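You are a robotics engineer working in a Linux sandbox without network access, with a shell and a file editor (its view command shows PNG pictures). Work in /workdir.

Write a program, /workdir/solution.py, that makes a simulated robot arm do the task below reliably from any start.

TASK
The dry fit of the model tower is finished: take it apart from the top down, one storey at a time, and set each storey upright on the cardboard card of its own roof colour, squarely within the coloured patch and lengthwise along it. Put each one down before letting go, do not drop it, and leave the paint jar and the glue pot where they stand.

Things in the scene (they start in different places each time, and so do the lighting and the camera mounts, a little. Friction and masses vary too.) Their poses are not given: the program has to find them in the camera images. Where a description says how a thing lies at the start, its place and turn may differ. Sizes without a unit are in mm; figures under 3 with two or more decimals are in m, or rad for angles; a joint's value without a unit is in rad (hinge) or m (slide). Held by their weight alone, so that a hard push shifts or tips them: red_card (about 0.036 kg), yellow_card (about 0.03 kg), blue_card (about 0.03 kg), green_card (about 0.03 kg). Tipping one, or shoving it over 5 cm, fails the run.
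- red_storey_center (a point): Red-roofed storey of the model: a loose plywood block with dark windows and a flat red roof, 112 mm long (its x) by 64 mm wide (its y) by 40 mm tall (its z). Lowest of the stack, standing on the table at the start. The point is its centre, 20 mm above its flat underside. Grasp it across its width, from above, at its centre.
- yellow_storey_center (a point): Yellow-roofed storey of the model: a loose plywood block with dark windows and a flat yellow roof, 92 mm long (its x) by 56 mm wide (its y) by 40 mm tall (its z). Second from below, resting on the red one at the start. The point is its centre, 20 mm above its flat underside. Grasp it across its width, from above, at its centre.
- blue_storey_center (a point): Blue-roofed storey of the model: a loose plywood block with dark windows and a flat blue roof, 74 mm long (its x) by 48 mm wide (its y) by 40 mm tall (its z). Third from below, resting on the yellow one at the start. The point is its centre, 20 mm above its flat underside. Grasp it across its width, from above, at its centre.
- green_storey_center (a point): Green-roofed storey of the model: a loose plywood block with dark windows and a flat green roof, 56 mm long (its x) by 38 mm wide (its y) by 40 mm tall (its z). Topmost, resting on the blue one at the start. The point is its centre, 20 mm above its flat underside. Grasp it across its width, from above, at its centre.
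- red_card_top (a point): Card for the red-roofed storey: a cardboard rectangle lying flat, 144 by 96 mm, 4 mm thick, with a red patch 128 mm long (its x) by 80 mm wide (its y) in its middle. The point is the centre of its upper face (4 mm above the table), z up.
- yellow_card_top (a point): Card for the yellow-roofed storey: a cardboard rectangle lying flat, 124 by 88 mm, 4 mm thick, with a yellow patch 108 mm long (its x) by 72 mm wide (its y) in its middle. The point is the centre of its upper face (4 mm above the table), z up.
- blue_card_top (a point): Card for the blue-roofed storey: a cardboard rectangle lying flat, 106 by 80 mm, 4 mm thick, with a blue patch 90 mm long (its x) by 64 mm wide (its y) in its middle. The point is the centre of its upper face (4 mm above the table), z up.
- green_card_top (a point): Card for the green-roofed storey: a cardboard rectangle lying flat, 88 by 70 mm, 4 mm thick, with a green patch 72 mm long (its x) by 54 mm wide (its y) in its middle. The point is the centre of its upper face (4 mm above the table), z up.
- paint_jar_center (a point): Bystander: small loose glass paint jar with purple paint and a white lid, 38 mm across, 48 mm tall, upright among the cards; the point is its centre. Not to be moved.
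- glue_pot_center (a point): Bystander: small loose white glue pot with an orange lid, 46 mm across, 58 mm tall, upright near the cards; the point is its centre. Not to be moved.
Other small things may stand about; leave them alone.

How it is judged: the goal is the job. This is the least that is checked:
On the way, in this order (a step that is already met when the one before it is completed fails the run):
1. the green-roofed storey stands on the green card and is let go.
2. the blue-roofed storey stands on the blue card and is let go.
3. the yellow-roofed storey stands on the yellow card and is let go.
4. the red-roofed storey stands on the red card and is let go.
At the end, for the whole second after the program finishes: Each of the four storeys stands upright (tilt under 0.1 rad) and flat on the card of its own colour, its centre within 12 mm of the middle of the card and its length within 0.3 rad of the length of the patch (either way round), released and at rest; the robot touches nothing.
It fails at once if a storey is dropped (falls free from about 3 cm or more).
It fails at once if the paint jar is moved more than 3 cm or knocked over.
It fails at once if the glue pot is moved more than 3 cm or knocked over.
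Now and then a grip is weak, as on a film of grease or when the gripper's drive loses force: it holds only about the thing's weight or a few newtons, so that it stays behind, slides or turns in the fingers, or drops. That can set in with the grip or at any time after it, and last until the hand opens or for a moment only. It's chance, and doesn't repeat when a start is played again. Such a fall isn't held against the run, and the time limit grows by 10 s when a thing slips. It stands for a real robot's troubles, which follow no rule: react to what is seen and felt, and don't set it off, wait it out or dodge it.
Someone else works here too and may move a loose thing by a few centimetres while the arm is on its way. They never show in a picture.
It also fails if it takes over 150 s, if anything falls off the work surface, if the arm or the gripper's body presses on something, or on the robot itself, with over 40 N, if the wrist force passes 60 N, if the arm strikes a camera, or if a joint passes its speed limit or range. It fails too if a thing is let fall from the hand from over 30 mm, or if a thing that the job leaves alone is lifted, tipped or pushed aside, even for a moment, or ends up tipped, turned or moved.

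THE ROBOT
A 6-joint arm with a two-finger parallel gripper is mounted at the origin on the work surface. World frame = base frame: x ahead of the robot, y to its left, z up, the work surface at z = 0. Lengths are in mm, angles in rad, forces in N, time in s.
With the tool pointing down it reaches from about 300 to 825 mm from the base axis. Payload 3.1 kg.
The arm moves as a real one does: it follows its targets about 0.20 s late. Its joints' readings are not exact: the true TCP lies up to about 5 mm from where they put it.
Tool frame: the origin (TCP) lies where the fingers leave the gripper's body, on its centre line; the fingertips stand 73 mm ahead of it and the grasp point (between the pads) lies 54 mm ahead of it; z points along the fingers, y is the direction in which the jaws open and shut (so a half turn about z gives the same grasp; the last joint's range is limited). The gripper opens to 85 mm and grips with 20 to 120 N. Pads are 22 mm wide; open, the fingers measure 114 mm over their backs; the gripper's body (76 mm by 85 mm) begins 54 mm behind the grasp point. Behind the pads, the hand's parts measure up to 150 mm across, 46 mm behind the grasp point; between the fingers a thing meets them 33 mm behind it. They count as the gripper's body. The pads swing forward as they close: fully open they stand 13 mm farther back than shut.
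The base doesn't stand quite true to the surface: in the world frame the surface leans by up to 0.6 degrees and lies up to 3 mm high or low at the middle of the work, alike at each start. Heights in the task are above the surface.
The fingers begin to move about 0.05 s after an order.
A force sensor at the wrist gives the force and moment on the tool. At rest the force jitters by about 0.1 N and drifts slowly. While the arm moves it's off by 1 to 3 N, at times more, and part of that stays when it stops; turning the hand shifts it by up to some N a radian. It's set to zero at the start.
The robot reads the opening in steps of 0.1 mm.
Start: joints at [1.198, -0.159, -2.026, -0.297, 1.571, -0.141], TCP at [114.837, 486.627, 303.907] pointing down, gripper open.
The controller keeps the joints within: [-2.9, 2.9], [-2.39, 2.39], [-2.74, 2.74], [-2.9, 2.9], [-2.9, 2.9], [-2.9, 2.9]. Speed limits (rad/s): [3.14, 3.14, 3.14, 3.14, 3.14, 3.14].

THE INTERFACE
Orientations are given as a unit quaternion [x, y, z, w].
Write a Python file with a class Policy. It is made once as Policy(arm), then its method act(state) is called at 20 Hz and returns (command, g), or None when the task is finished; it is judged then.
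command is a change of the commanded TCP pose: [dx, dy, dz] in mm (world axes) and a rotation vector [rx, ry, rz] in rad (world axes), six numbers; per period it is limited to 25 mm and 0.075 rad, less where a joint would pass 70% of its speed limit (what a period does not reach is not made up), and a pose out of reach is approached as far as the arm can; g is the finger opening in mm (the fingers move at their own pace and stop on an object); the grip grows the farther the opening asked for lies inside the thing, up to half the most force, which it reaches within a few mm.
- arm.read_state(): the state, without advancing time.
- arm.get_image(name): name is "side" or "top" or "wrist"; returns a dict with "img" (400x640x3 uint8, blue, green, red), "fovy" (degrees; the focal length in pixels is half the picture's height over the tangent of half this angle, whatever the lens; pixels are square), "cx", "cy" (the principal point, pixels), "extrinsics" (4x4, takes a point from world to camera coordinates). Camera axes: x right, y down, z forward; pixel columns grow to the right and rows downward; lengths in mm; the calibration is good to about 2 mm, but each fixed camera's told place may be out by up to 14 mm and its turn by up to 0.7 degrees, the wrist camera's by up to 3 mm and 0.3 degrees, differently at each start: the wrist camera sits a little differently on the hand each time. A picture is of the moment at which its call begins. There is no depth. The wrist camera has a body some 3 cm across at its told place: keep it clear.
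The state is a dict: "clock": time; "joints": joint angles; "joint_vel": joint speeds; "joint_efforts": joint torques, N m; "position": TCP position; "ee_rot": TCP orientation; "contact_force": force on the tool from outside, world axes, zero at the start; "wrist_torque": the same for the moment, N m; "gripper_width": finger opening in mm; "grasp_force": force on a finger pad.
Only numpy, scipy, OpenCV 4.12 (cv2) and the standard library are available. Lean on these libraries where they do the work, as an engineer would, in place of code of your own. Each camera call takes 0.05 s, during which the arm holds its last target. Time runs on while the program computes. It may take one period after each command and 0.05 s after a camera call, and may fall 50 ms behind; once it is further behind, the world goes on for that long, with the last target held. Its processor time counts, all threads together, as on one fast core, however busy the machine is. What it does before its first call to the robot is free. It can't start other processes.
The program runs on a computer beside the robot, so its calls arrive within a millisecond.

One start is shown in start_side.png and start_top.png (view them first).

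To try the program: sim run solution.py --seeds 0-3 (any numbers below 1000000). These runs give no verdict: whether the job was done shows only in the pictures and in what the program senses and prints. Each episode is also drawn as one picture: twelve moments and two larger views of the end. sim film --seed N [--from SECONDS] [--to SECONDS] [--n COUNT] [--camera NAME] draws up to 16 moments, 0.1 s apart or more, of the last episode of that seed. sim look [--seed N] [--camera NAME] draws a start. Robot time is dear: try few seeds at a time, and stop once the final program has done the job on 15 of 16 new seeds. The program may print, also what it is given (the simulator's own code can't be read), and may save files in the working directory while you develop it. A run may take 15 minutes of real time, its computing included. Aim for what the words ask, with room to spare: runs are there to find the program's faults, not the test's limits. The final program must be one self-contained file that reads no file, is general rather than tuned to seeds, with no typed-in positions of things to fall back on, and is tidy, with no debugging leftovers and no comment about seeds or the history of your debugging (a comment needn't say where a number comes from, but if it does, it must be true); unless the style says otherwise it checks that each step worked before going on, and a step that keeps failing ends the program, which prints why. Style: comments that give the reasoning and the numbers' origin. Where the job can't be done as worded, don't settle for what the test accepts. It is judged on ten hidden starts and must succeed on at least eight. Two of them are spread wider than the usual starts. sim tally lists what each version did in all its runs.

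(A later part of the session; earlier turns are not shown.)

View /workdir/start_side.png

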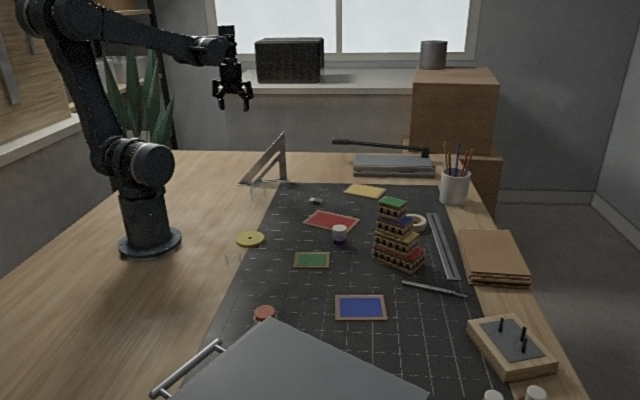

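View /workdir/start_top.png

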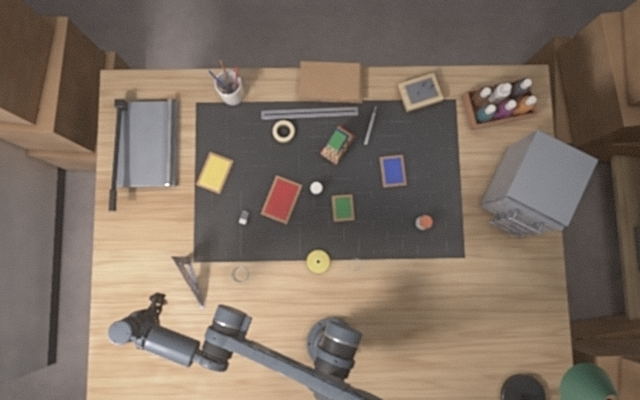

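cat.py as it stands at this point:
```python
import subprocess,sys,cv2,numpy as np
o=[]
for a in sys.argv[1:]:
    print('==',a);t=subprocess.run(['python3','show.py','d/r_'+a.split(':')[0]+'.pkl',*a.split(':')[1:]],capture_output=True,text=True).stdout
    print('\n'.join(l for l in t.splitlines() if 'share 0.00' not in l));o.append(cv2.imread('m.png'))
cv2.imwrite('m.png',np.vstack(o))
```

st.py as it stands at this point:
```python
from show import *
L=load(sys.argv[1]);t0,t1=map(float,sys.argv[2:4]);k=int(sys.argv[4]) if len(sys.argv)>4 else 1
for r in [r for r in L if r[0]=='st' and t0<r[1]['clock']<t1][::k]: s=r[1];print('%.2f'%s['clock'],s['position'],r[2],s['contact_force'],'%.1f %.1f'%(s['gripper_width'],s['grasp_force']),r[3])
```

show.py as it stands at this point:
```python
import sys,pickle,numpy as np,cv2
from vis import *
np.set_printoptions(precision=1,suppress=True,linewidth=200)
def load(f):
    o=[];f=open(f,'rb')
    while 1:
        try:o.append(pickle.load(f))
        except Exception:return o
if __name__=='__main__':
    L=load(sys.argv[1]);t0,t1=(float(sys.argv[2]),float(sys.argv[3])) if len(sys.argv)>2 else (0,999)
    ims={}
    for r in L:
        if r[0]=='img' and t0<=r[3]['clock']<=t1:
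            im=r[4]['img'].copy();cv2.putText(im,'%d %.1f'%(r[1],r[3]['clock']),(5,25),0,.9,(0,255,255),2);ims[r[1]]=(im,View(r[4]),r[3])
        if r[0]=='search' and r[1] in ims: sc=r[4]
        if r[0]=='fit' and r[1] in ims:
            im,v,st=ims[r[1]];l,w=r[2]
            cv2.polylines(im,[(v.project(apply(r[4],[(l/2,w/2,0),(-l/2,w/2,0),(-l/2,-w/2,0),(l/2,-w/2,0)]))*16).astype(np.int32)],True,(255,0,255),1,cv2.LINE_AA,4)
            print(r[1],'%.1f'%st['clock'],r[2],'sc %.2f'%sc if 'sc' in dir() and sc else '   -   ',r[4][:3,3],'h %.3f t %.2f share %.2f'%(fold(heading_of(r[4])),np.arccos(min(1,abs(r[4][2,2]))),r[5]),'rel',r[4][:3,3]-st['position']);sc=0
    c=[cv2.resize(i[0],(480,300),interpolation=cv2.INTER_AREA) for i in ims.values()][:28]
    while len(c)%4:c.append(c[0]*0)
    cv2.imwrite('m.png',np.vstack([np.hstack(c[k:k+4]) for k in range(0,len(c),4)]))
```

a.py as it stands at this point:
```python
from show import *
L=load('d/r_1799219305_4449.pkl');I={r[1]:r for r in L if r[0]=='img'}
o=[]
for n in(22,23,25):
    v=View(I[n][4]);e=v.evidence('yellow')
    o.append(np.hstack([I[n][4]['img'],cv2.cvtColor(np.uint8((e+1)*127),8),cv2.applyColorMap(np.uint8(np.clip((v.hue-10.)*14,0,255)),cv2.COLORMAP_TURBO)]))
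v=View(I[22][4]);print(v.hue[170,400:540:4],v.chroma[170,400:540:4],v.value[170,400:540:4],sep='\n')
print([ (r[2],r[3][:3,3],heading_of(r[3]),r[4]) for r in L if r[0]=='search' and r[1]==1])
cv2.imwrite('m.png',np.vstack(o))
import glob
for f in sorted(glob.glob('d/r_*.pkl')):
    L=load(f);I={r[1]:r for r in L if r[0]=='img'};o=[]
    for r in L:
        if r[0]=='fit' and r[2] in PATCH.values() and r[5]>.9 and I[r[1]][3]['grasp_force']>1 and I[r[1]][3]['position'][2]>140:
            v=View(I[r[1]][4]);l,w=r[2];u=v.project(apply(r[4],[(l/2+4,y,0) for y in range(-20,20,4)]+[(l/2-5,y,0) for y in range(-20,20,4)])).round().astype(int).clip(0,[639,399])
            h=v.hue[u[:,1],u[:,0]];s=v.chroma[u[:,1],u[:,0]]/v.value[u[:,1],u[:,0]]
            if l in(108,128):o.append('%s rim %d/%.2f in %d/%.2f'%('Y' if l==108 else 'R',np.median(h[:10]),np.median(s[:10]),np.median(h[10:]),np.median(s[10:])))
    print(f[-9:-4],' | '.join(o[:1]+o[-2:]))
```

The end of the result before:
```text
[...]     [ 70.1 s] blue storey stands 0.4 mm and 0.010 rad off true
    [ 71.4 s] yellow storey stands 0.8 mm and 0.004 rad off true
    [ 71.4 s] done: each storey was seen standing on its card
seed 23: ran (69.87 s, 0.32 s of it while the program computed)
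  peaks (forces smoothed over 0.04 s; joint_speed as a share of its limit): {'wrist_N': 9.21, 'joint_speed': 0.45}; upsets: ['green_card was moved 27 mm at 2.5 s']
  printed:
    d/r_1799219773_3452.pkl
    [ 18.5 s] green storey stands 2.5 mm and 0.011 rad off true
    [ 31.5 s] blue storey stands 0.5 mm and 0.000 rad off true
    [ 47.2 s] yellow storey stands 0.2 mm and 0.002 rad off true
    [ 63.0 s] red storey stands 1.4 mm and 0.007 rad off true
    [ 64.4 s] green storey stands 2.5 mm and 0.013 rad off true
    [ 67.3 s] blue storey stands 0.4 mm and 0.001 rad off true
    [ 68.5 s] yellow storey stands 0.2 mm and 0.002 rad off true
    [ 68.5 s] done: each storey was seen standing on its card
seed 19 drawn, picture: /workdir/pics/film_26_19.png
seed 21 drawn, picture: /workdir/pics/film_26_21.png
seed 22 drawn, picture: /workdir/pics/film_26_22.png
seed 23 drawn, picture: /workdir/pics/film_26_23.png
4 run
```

```bash
cd /workdir; cat > ends.py <<'E'
import sys,cv2,numpy as np
o=[]
for f in sys.argv[1:]:
    im=cv2.imread(f)[675:,600:][100:320,130:500];im=cv2.resize(im,(629,374),interpolation=cv2.INTER_CUBIC);cv2.putText(im,f[10:-4],(5,25),0,.8,(0,255,255),2);o.append(im)
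while len(o)%3:o.append(o[0]*0)
cv2.imwrite('m.png',np.vstack([np.hstack(o[k:k+3]) for k in range(0,len(o),3)]))
E
python3 cat.py 1799219773_3452:5:19 1799219768_4449:10:18; cp m.png m1.png; python3 st.py d/r_1799219768_4449.pkl 11.8 17 5; python3 ends.py pics/film_26_* pics/film_22_{17,18,20}.png pics/film_12_* pics/film_6_{1,2}.png
```

View /workdir/m.png

View /workdir/m1.png

```text
== 1799219773_3452:5:19
2 5.4 (72, 54) sc 1.18 [653.3 -69.4  69.1] h 1.129 t 0.00 share 0.79 rel [  16.9   20.7 -236.1]
2 5.4 (56, 38)    -    [654.9 -51.3 161.5] h 1.129 t 0.00 share 1.00 rel [  18.5   38.9 -143.7]
3 6.6 (56, 38)    -    [655.2 -48.3 163.6] h 1.133 t 0.00 share 0.90 rel [  0.1   1.6 -88.3]
4 8.2 (56, 38)    -    [655.1 -50.5 160.3] h 1.130 t 0.00 share 0.65 rel [ -0.4  -2.1 -42. ]
5 9.0 (56, 38)    -    [654.1 -50.8 176.7] h 1.131 t 0.00 share 0.65 rel [ -0.6  -2.5 -42.6]
6 10.7 (56, 38)    -    [489.7 -96.3 155. ] h 0.133 t 0.00 share 0.63 rel [ -2.7  -1.  -42.3]
6 10.7 (72, 54) sc 1.10 [547.5  49.6   5. ] h 0.188 t 0.00 share 1.00 rel [  55.1  144.9 -192.3]
7 12.3 (56, 38)    -    [545.1  49.9 171.1] h 0.190 t 0.00 share 0.62 rel [ -2.9  -1.2 -43.2]
7 12.3 (72, 54) sc 0.80 [546.1  48.6  -0. ] h 0.186 t 0.00 share 1.00 rel [  -1.9   -2.5 -214.3]
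8 14.2 (72, 54) sc 0.39 [546.7  49.    3. ] h 0.191 t 0.00 share 1.00 rel [ -1.4  -0.4 -92. ]
9 18.5 (72, 54) sc 1.33 [502.4  65.6 -55.1] h 0.186 t 0.00 share 0.78 rel [-148.8  131.4 -273.7]
9 18.5 (56, 38)    -    [548.4  48.   46.3] h 0.181 t 0.00 share 0.99 rel [-102.8  113.8 -172.3]
9 18.5 (72, 54) sc 0.60 [548.2  50.6   2.9] h 0.192 t 0.00 share 0.88 rel [-102.9  116.4 -215.7]
== 1799219768_4449:10:18
6 11.4 (56, 38)    -    [558.3 265.3 120.5] h 0.277 t 0.00 share 0.55 rel [ -1.2   0.3 -41.2]
6 11.4 (72, 54) sc 1.09 [567.  372.7   5. ] h 0.329 t 0.00 share 0.98 rel [   7.5  107.7 -156.7]
7 12.3 (56, 38)    -    [563.4 328.  115.5] h 0.298 t 0.00 share 0.51 rel [ -1.1   0.8 -42.4]
8 13.5 (56, 38)    -    [558.4 245.8 119.7] h 0.324 t 0.00 share 0.60 rel [ -1.1   0.5 -42.7]
8 13.5 (72, 54) sc 1.12 [566.8 372.4   5.7] h 0.323 t 0.00 share 0.94 rel [   7.2  127.1 -156.6]
9 14.8 (56, 38)    -    [566.2 373.7 116.1] h 0.326 t 0.00 share 0.52 rel [ -0.9   0.9 -42. ]
9 14.8 (72, 54) sc 0.58 [566.7 372.2   3.1] h 0.336 t 0.00 share 1.00 rel [  -0.4   -0.6 -155. ]
10 15.9 (72, 54) sc 0.36 [566.  371.9   2.8] h 0.321 t 0.00 share 1.00 rel [ -1.9  -0.8 -94.8]
11.82 [564.6 270.8 158.5] [564.4 308.5 158. ] [ 0.7 -1.5 -0.9] 37.2 61.1 23
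12.07 [565.7 309.4 158.2] [565.5 326.8 158. ] [ 0.2 -0.1 -1.1] 37.0 65.0 23
12.32 [564.5 327.2 157.9] [565.4 325.8 158.1] [ 0.7 -0.9 -0.5] 37.0 65.0 23
12.62 [565.  326.4 157.8] [562.9 298.9 159.5] [ 1.5  0.2 -0.1] 37.0 65.0 23
12.87 [562.8 296.7 158.5] [559.5 261.5 161.6] [ 1.2 -1.6 -0.6] 37.0 65.0 23
13.12 [560.1 261.6 161.7] [558.2 247.7 162.3] [ 0.6 -0.6 -1.5] 37.0 65.0 23
13.37 [560.6 244.2 162.4] [558.2 247.7 162.3] [ 0.9 -1.1 -0.6] 37.0 65.0 23
13.67 [558.1 248.4 162.4] [559.2 260.9 158. ] [ 0.6 -0.8 -0.5] 37.0 65.0 23
13.92 [560.4 261.7 159.7] [562.7 304.5 158. ] [ 1.  -1.4 -1.5] 37.0 65.0 23
14.17 [564.  305.9 159. ] [566.4 350.8 158. ] [ 0.8 -1.  -1. ] 37.0 65.0 23
14.42 [565.6 351.9 158.7] [568.1 372.4 158. ] [ 0.2 -1.1 -0.3] 37.0 65.0 23
14.67 [566.2 372.5 158.2] [568.1 372.4 158. ] [ 0.5 -0.4 -0.5] 37.0 65.0 23
14.97 [567.7 372.9 157.8] [568.1 372.3 149.4] [ 0.5 -0.5 -0.1] 37.0 65.0 23
15.22 [569.7 373.8 149.6] [568.  372.2 124.5] [0.4 0.  0.6] 37.0 65.0 23
15.47 [568.5 373.1 123.6] [568.  372.2 101.5] [ 0.3 -0.7 -0.7] 37.0 65.0 23
15.72 [567.9 372.7 102.3] [568.  372.2  96.4] [ 0.8 -0.6 -0.7] 37.0 65.0 23
16.02 [567.9 372.7  97.1] [568.  372.2  95. ] [ 0.7 -0.7 -0.7] 37.0 65.0 23
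16.27 [567.9 372.7  94.9] [568.  372.2  91.5] [ 0.4 -0.5 -0.3] 37.0 65.0 23
16.52 [567.8 372.6  91.4] [568.  372.2  88. ] [ 0.7 -0.9 -0.4] 37.0 65.0 23
16.77 [567.8 372.6  87.9] [568.  372.2  84.5] [ 0.5 -0.6 -0.3] 37.0 65.0 23
```

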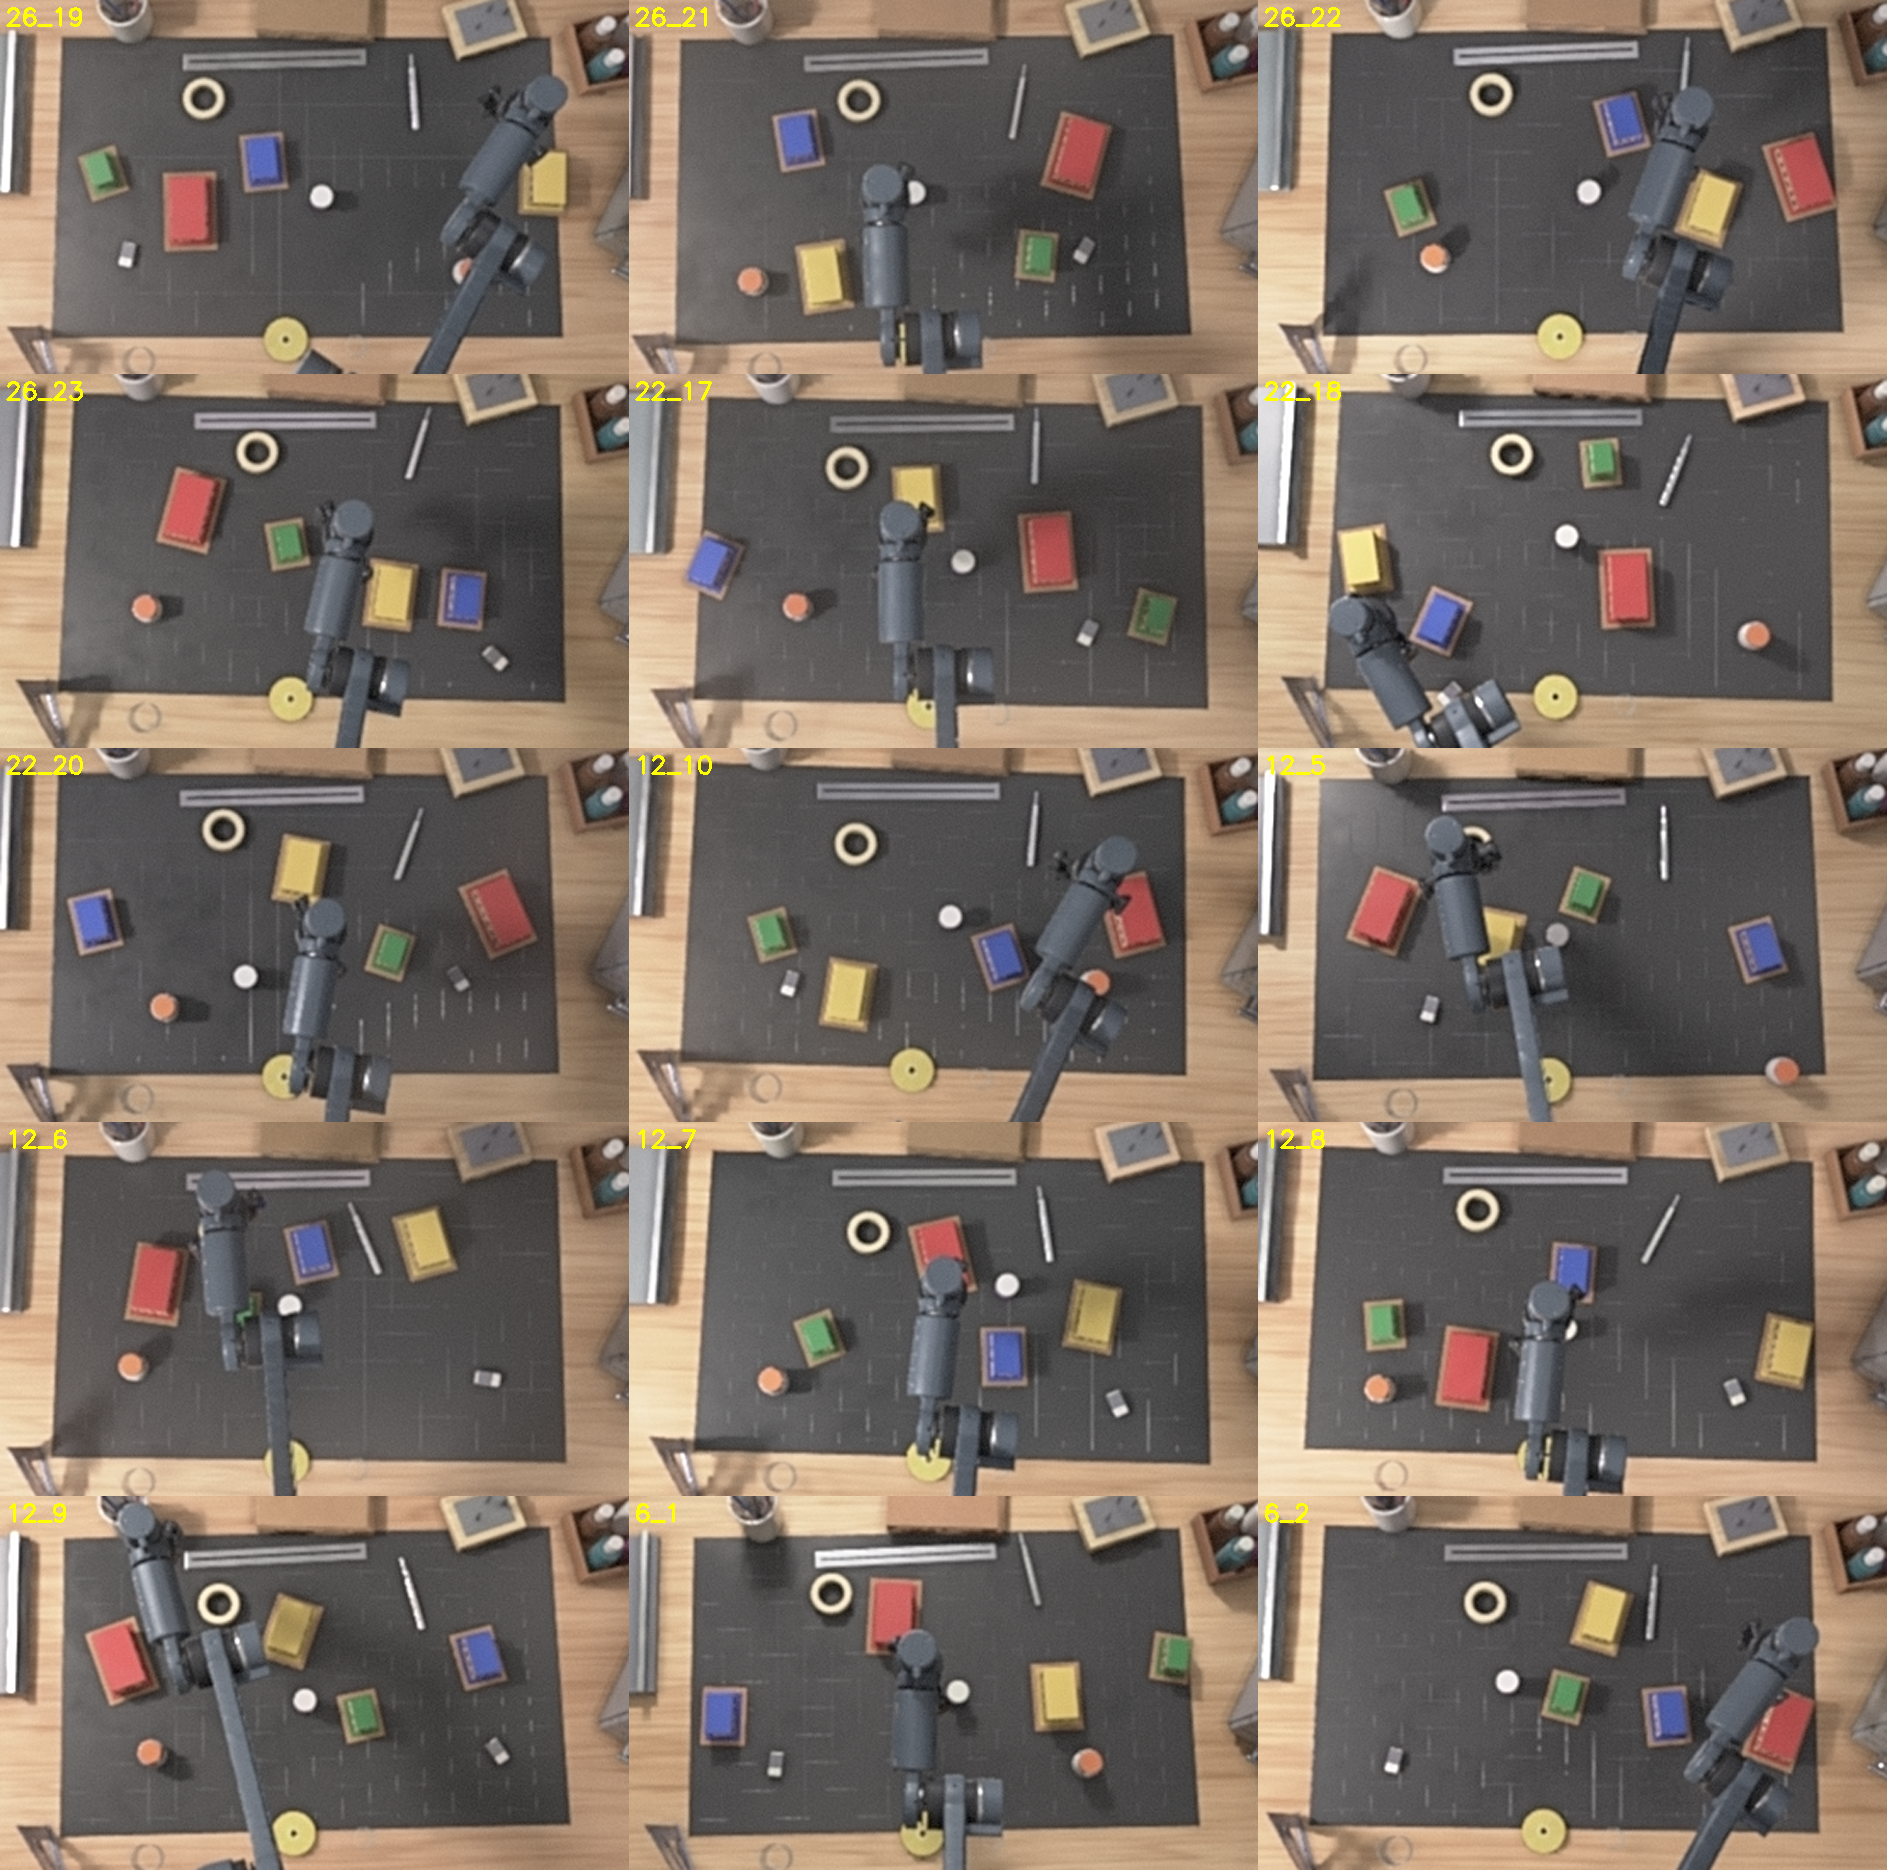

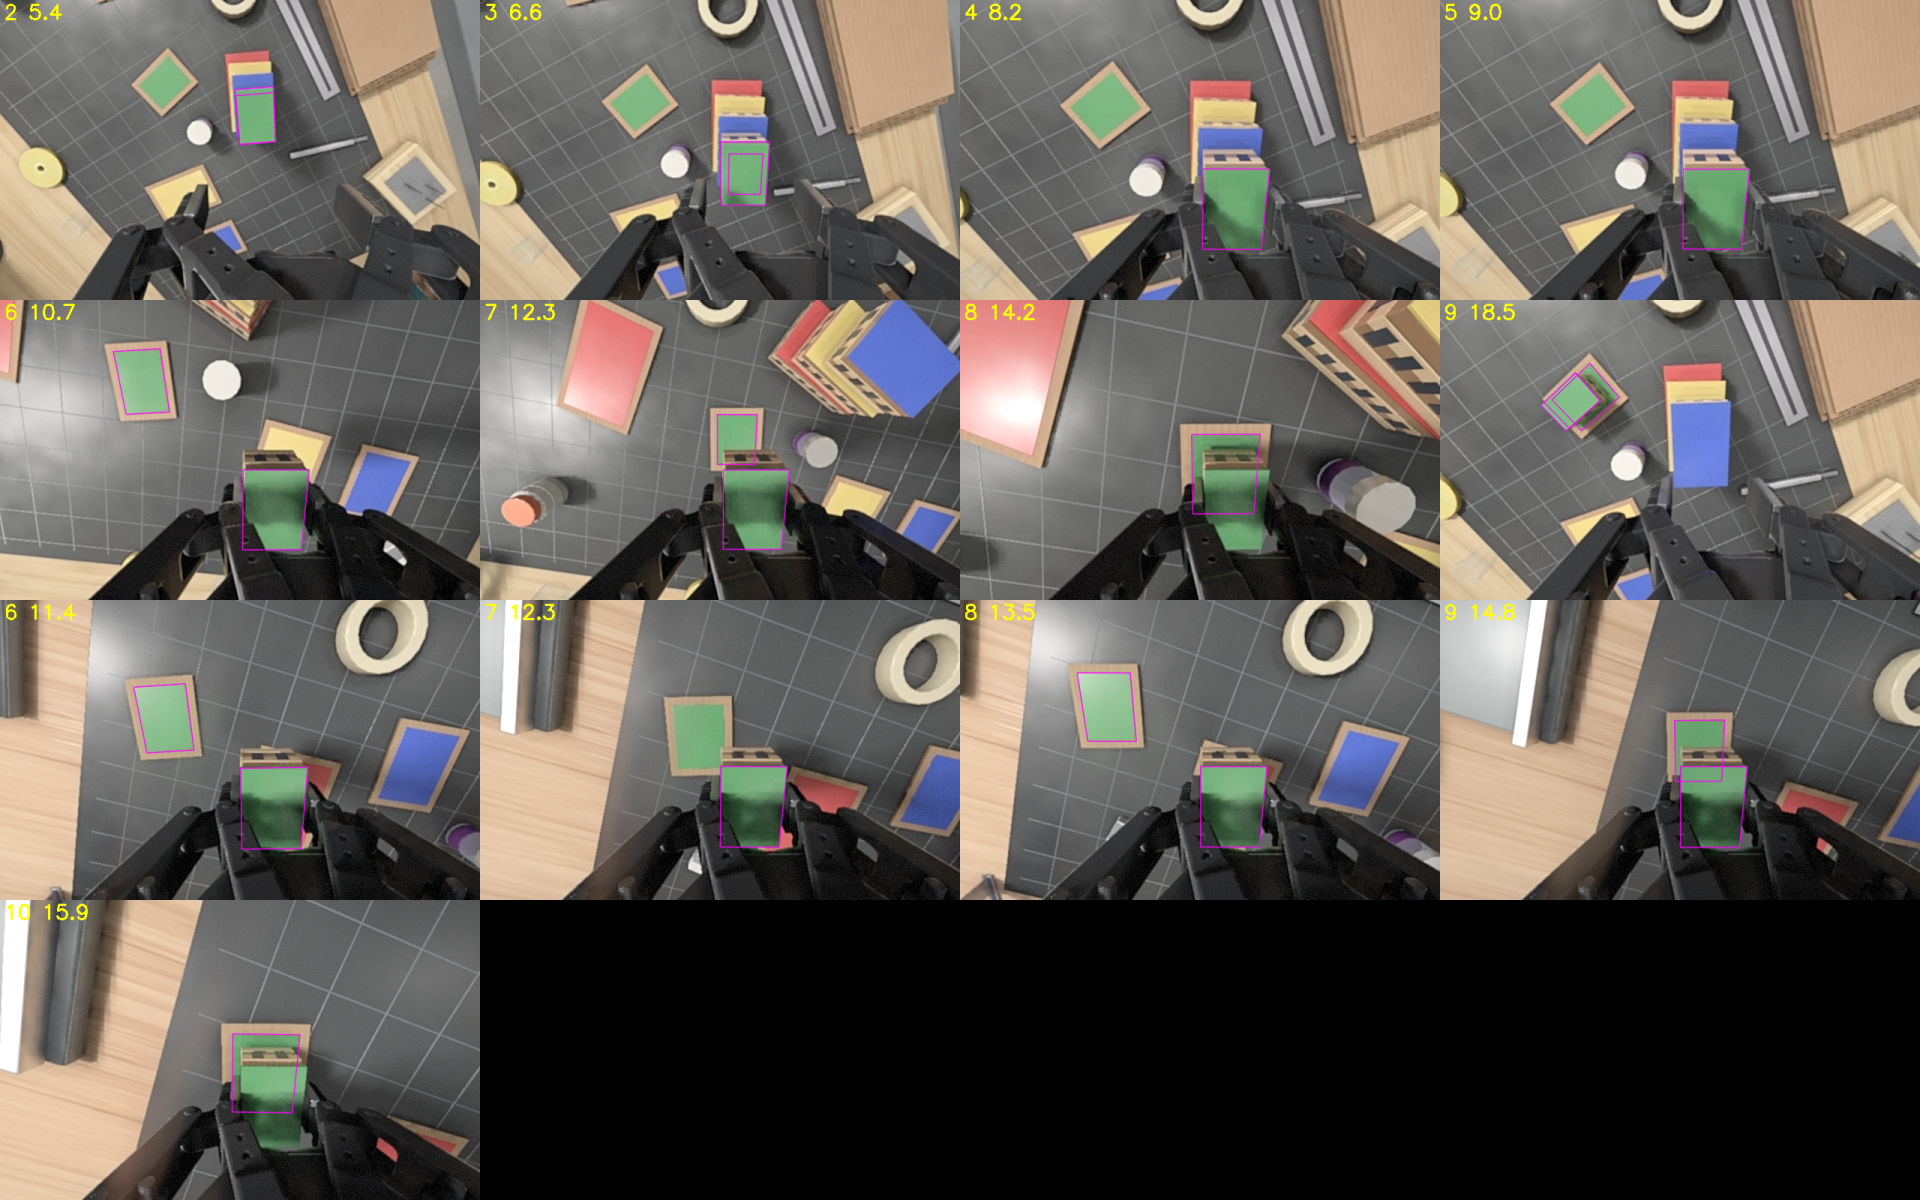

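```bash
cd /workdir; cat > a.py <<'E'
from show import *
import glob
o=[]
for f in sorted(glob.glob('d/r_*.pkl')):
    L=load(f);I=[r for r in L if r[0]=='img'];top=View(I[0][4])
    S=[r for r in L if r[0]=='st'];g=[r for r in S if r[4]==64]
    if not g: continue
    st=g[0][1];Rm=Rotation.from_quat(st['ee_rot']).as_matrix()
    # white lid in the first top picture, relative to the tower as the top camera sees it
    m=np.uint8((top.value>150)&(top.chroma<25));fl=top.flatten(m*255,pose_of((550,0,48)),2,401)>127
    n,lab,stt,cen=cv2.connectedComponentsWithStats(cv2.morphologyEx(np.uint8(fl),cv2.MORPH_OPEN,np.ones((9,9))))
    c=[(cen[i]-200)*2+(550,0) for i in range(1,n) if 120<stt[i,4]<450]
    tw=[r for r in L if r[0]=='search' and r[1]==1][-1][3][:2,3];gr=[r for r in S if r[4]==38][0][1]['position'][:2]
    if not c: continue
    d=min((Rm[:2,:2].T@(p+gr-tw-st['position'][:2]) for p in c),key=np.linalg.norm)
    if np.linalg.norm(d)<130:
        print(f,d,st['clock'])
        k=[i for i,r in enumerate(I) if r[3]['clock']<=st['clock']][-1]
        o.append(np.hstack([I[j][4]['img'] for j in(k-1,k,k+1)]))
cv2.imwrite('m.png',np.vstack(o))
E
python3 a.py
```

View /workdir/m.png

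```text
d/r_1799216929_3289.pkl [-117.5   38.8] 55.6917
d/r_1799217200_1071.pkl [-120.3  -21.9] 54.6167
d/r_1799218626_6035.pkl [ 99.3 -48.7] 75.4583
d/r_1799219305_1494.pkl [ -2.2 -83.3] 48.0917
d/r_1799219305_6783.pkl [-21.1 120.4] 49.05
d/r_1799219773_3452.pkl [-52.4 -84.9] 52.8667
d/r_1799219773_5182.pkl [-118.1   -3.5] 51.3167
d/r_1799219773_6278.pkl [-3.5 86. ] 52.8917
```

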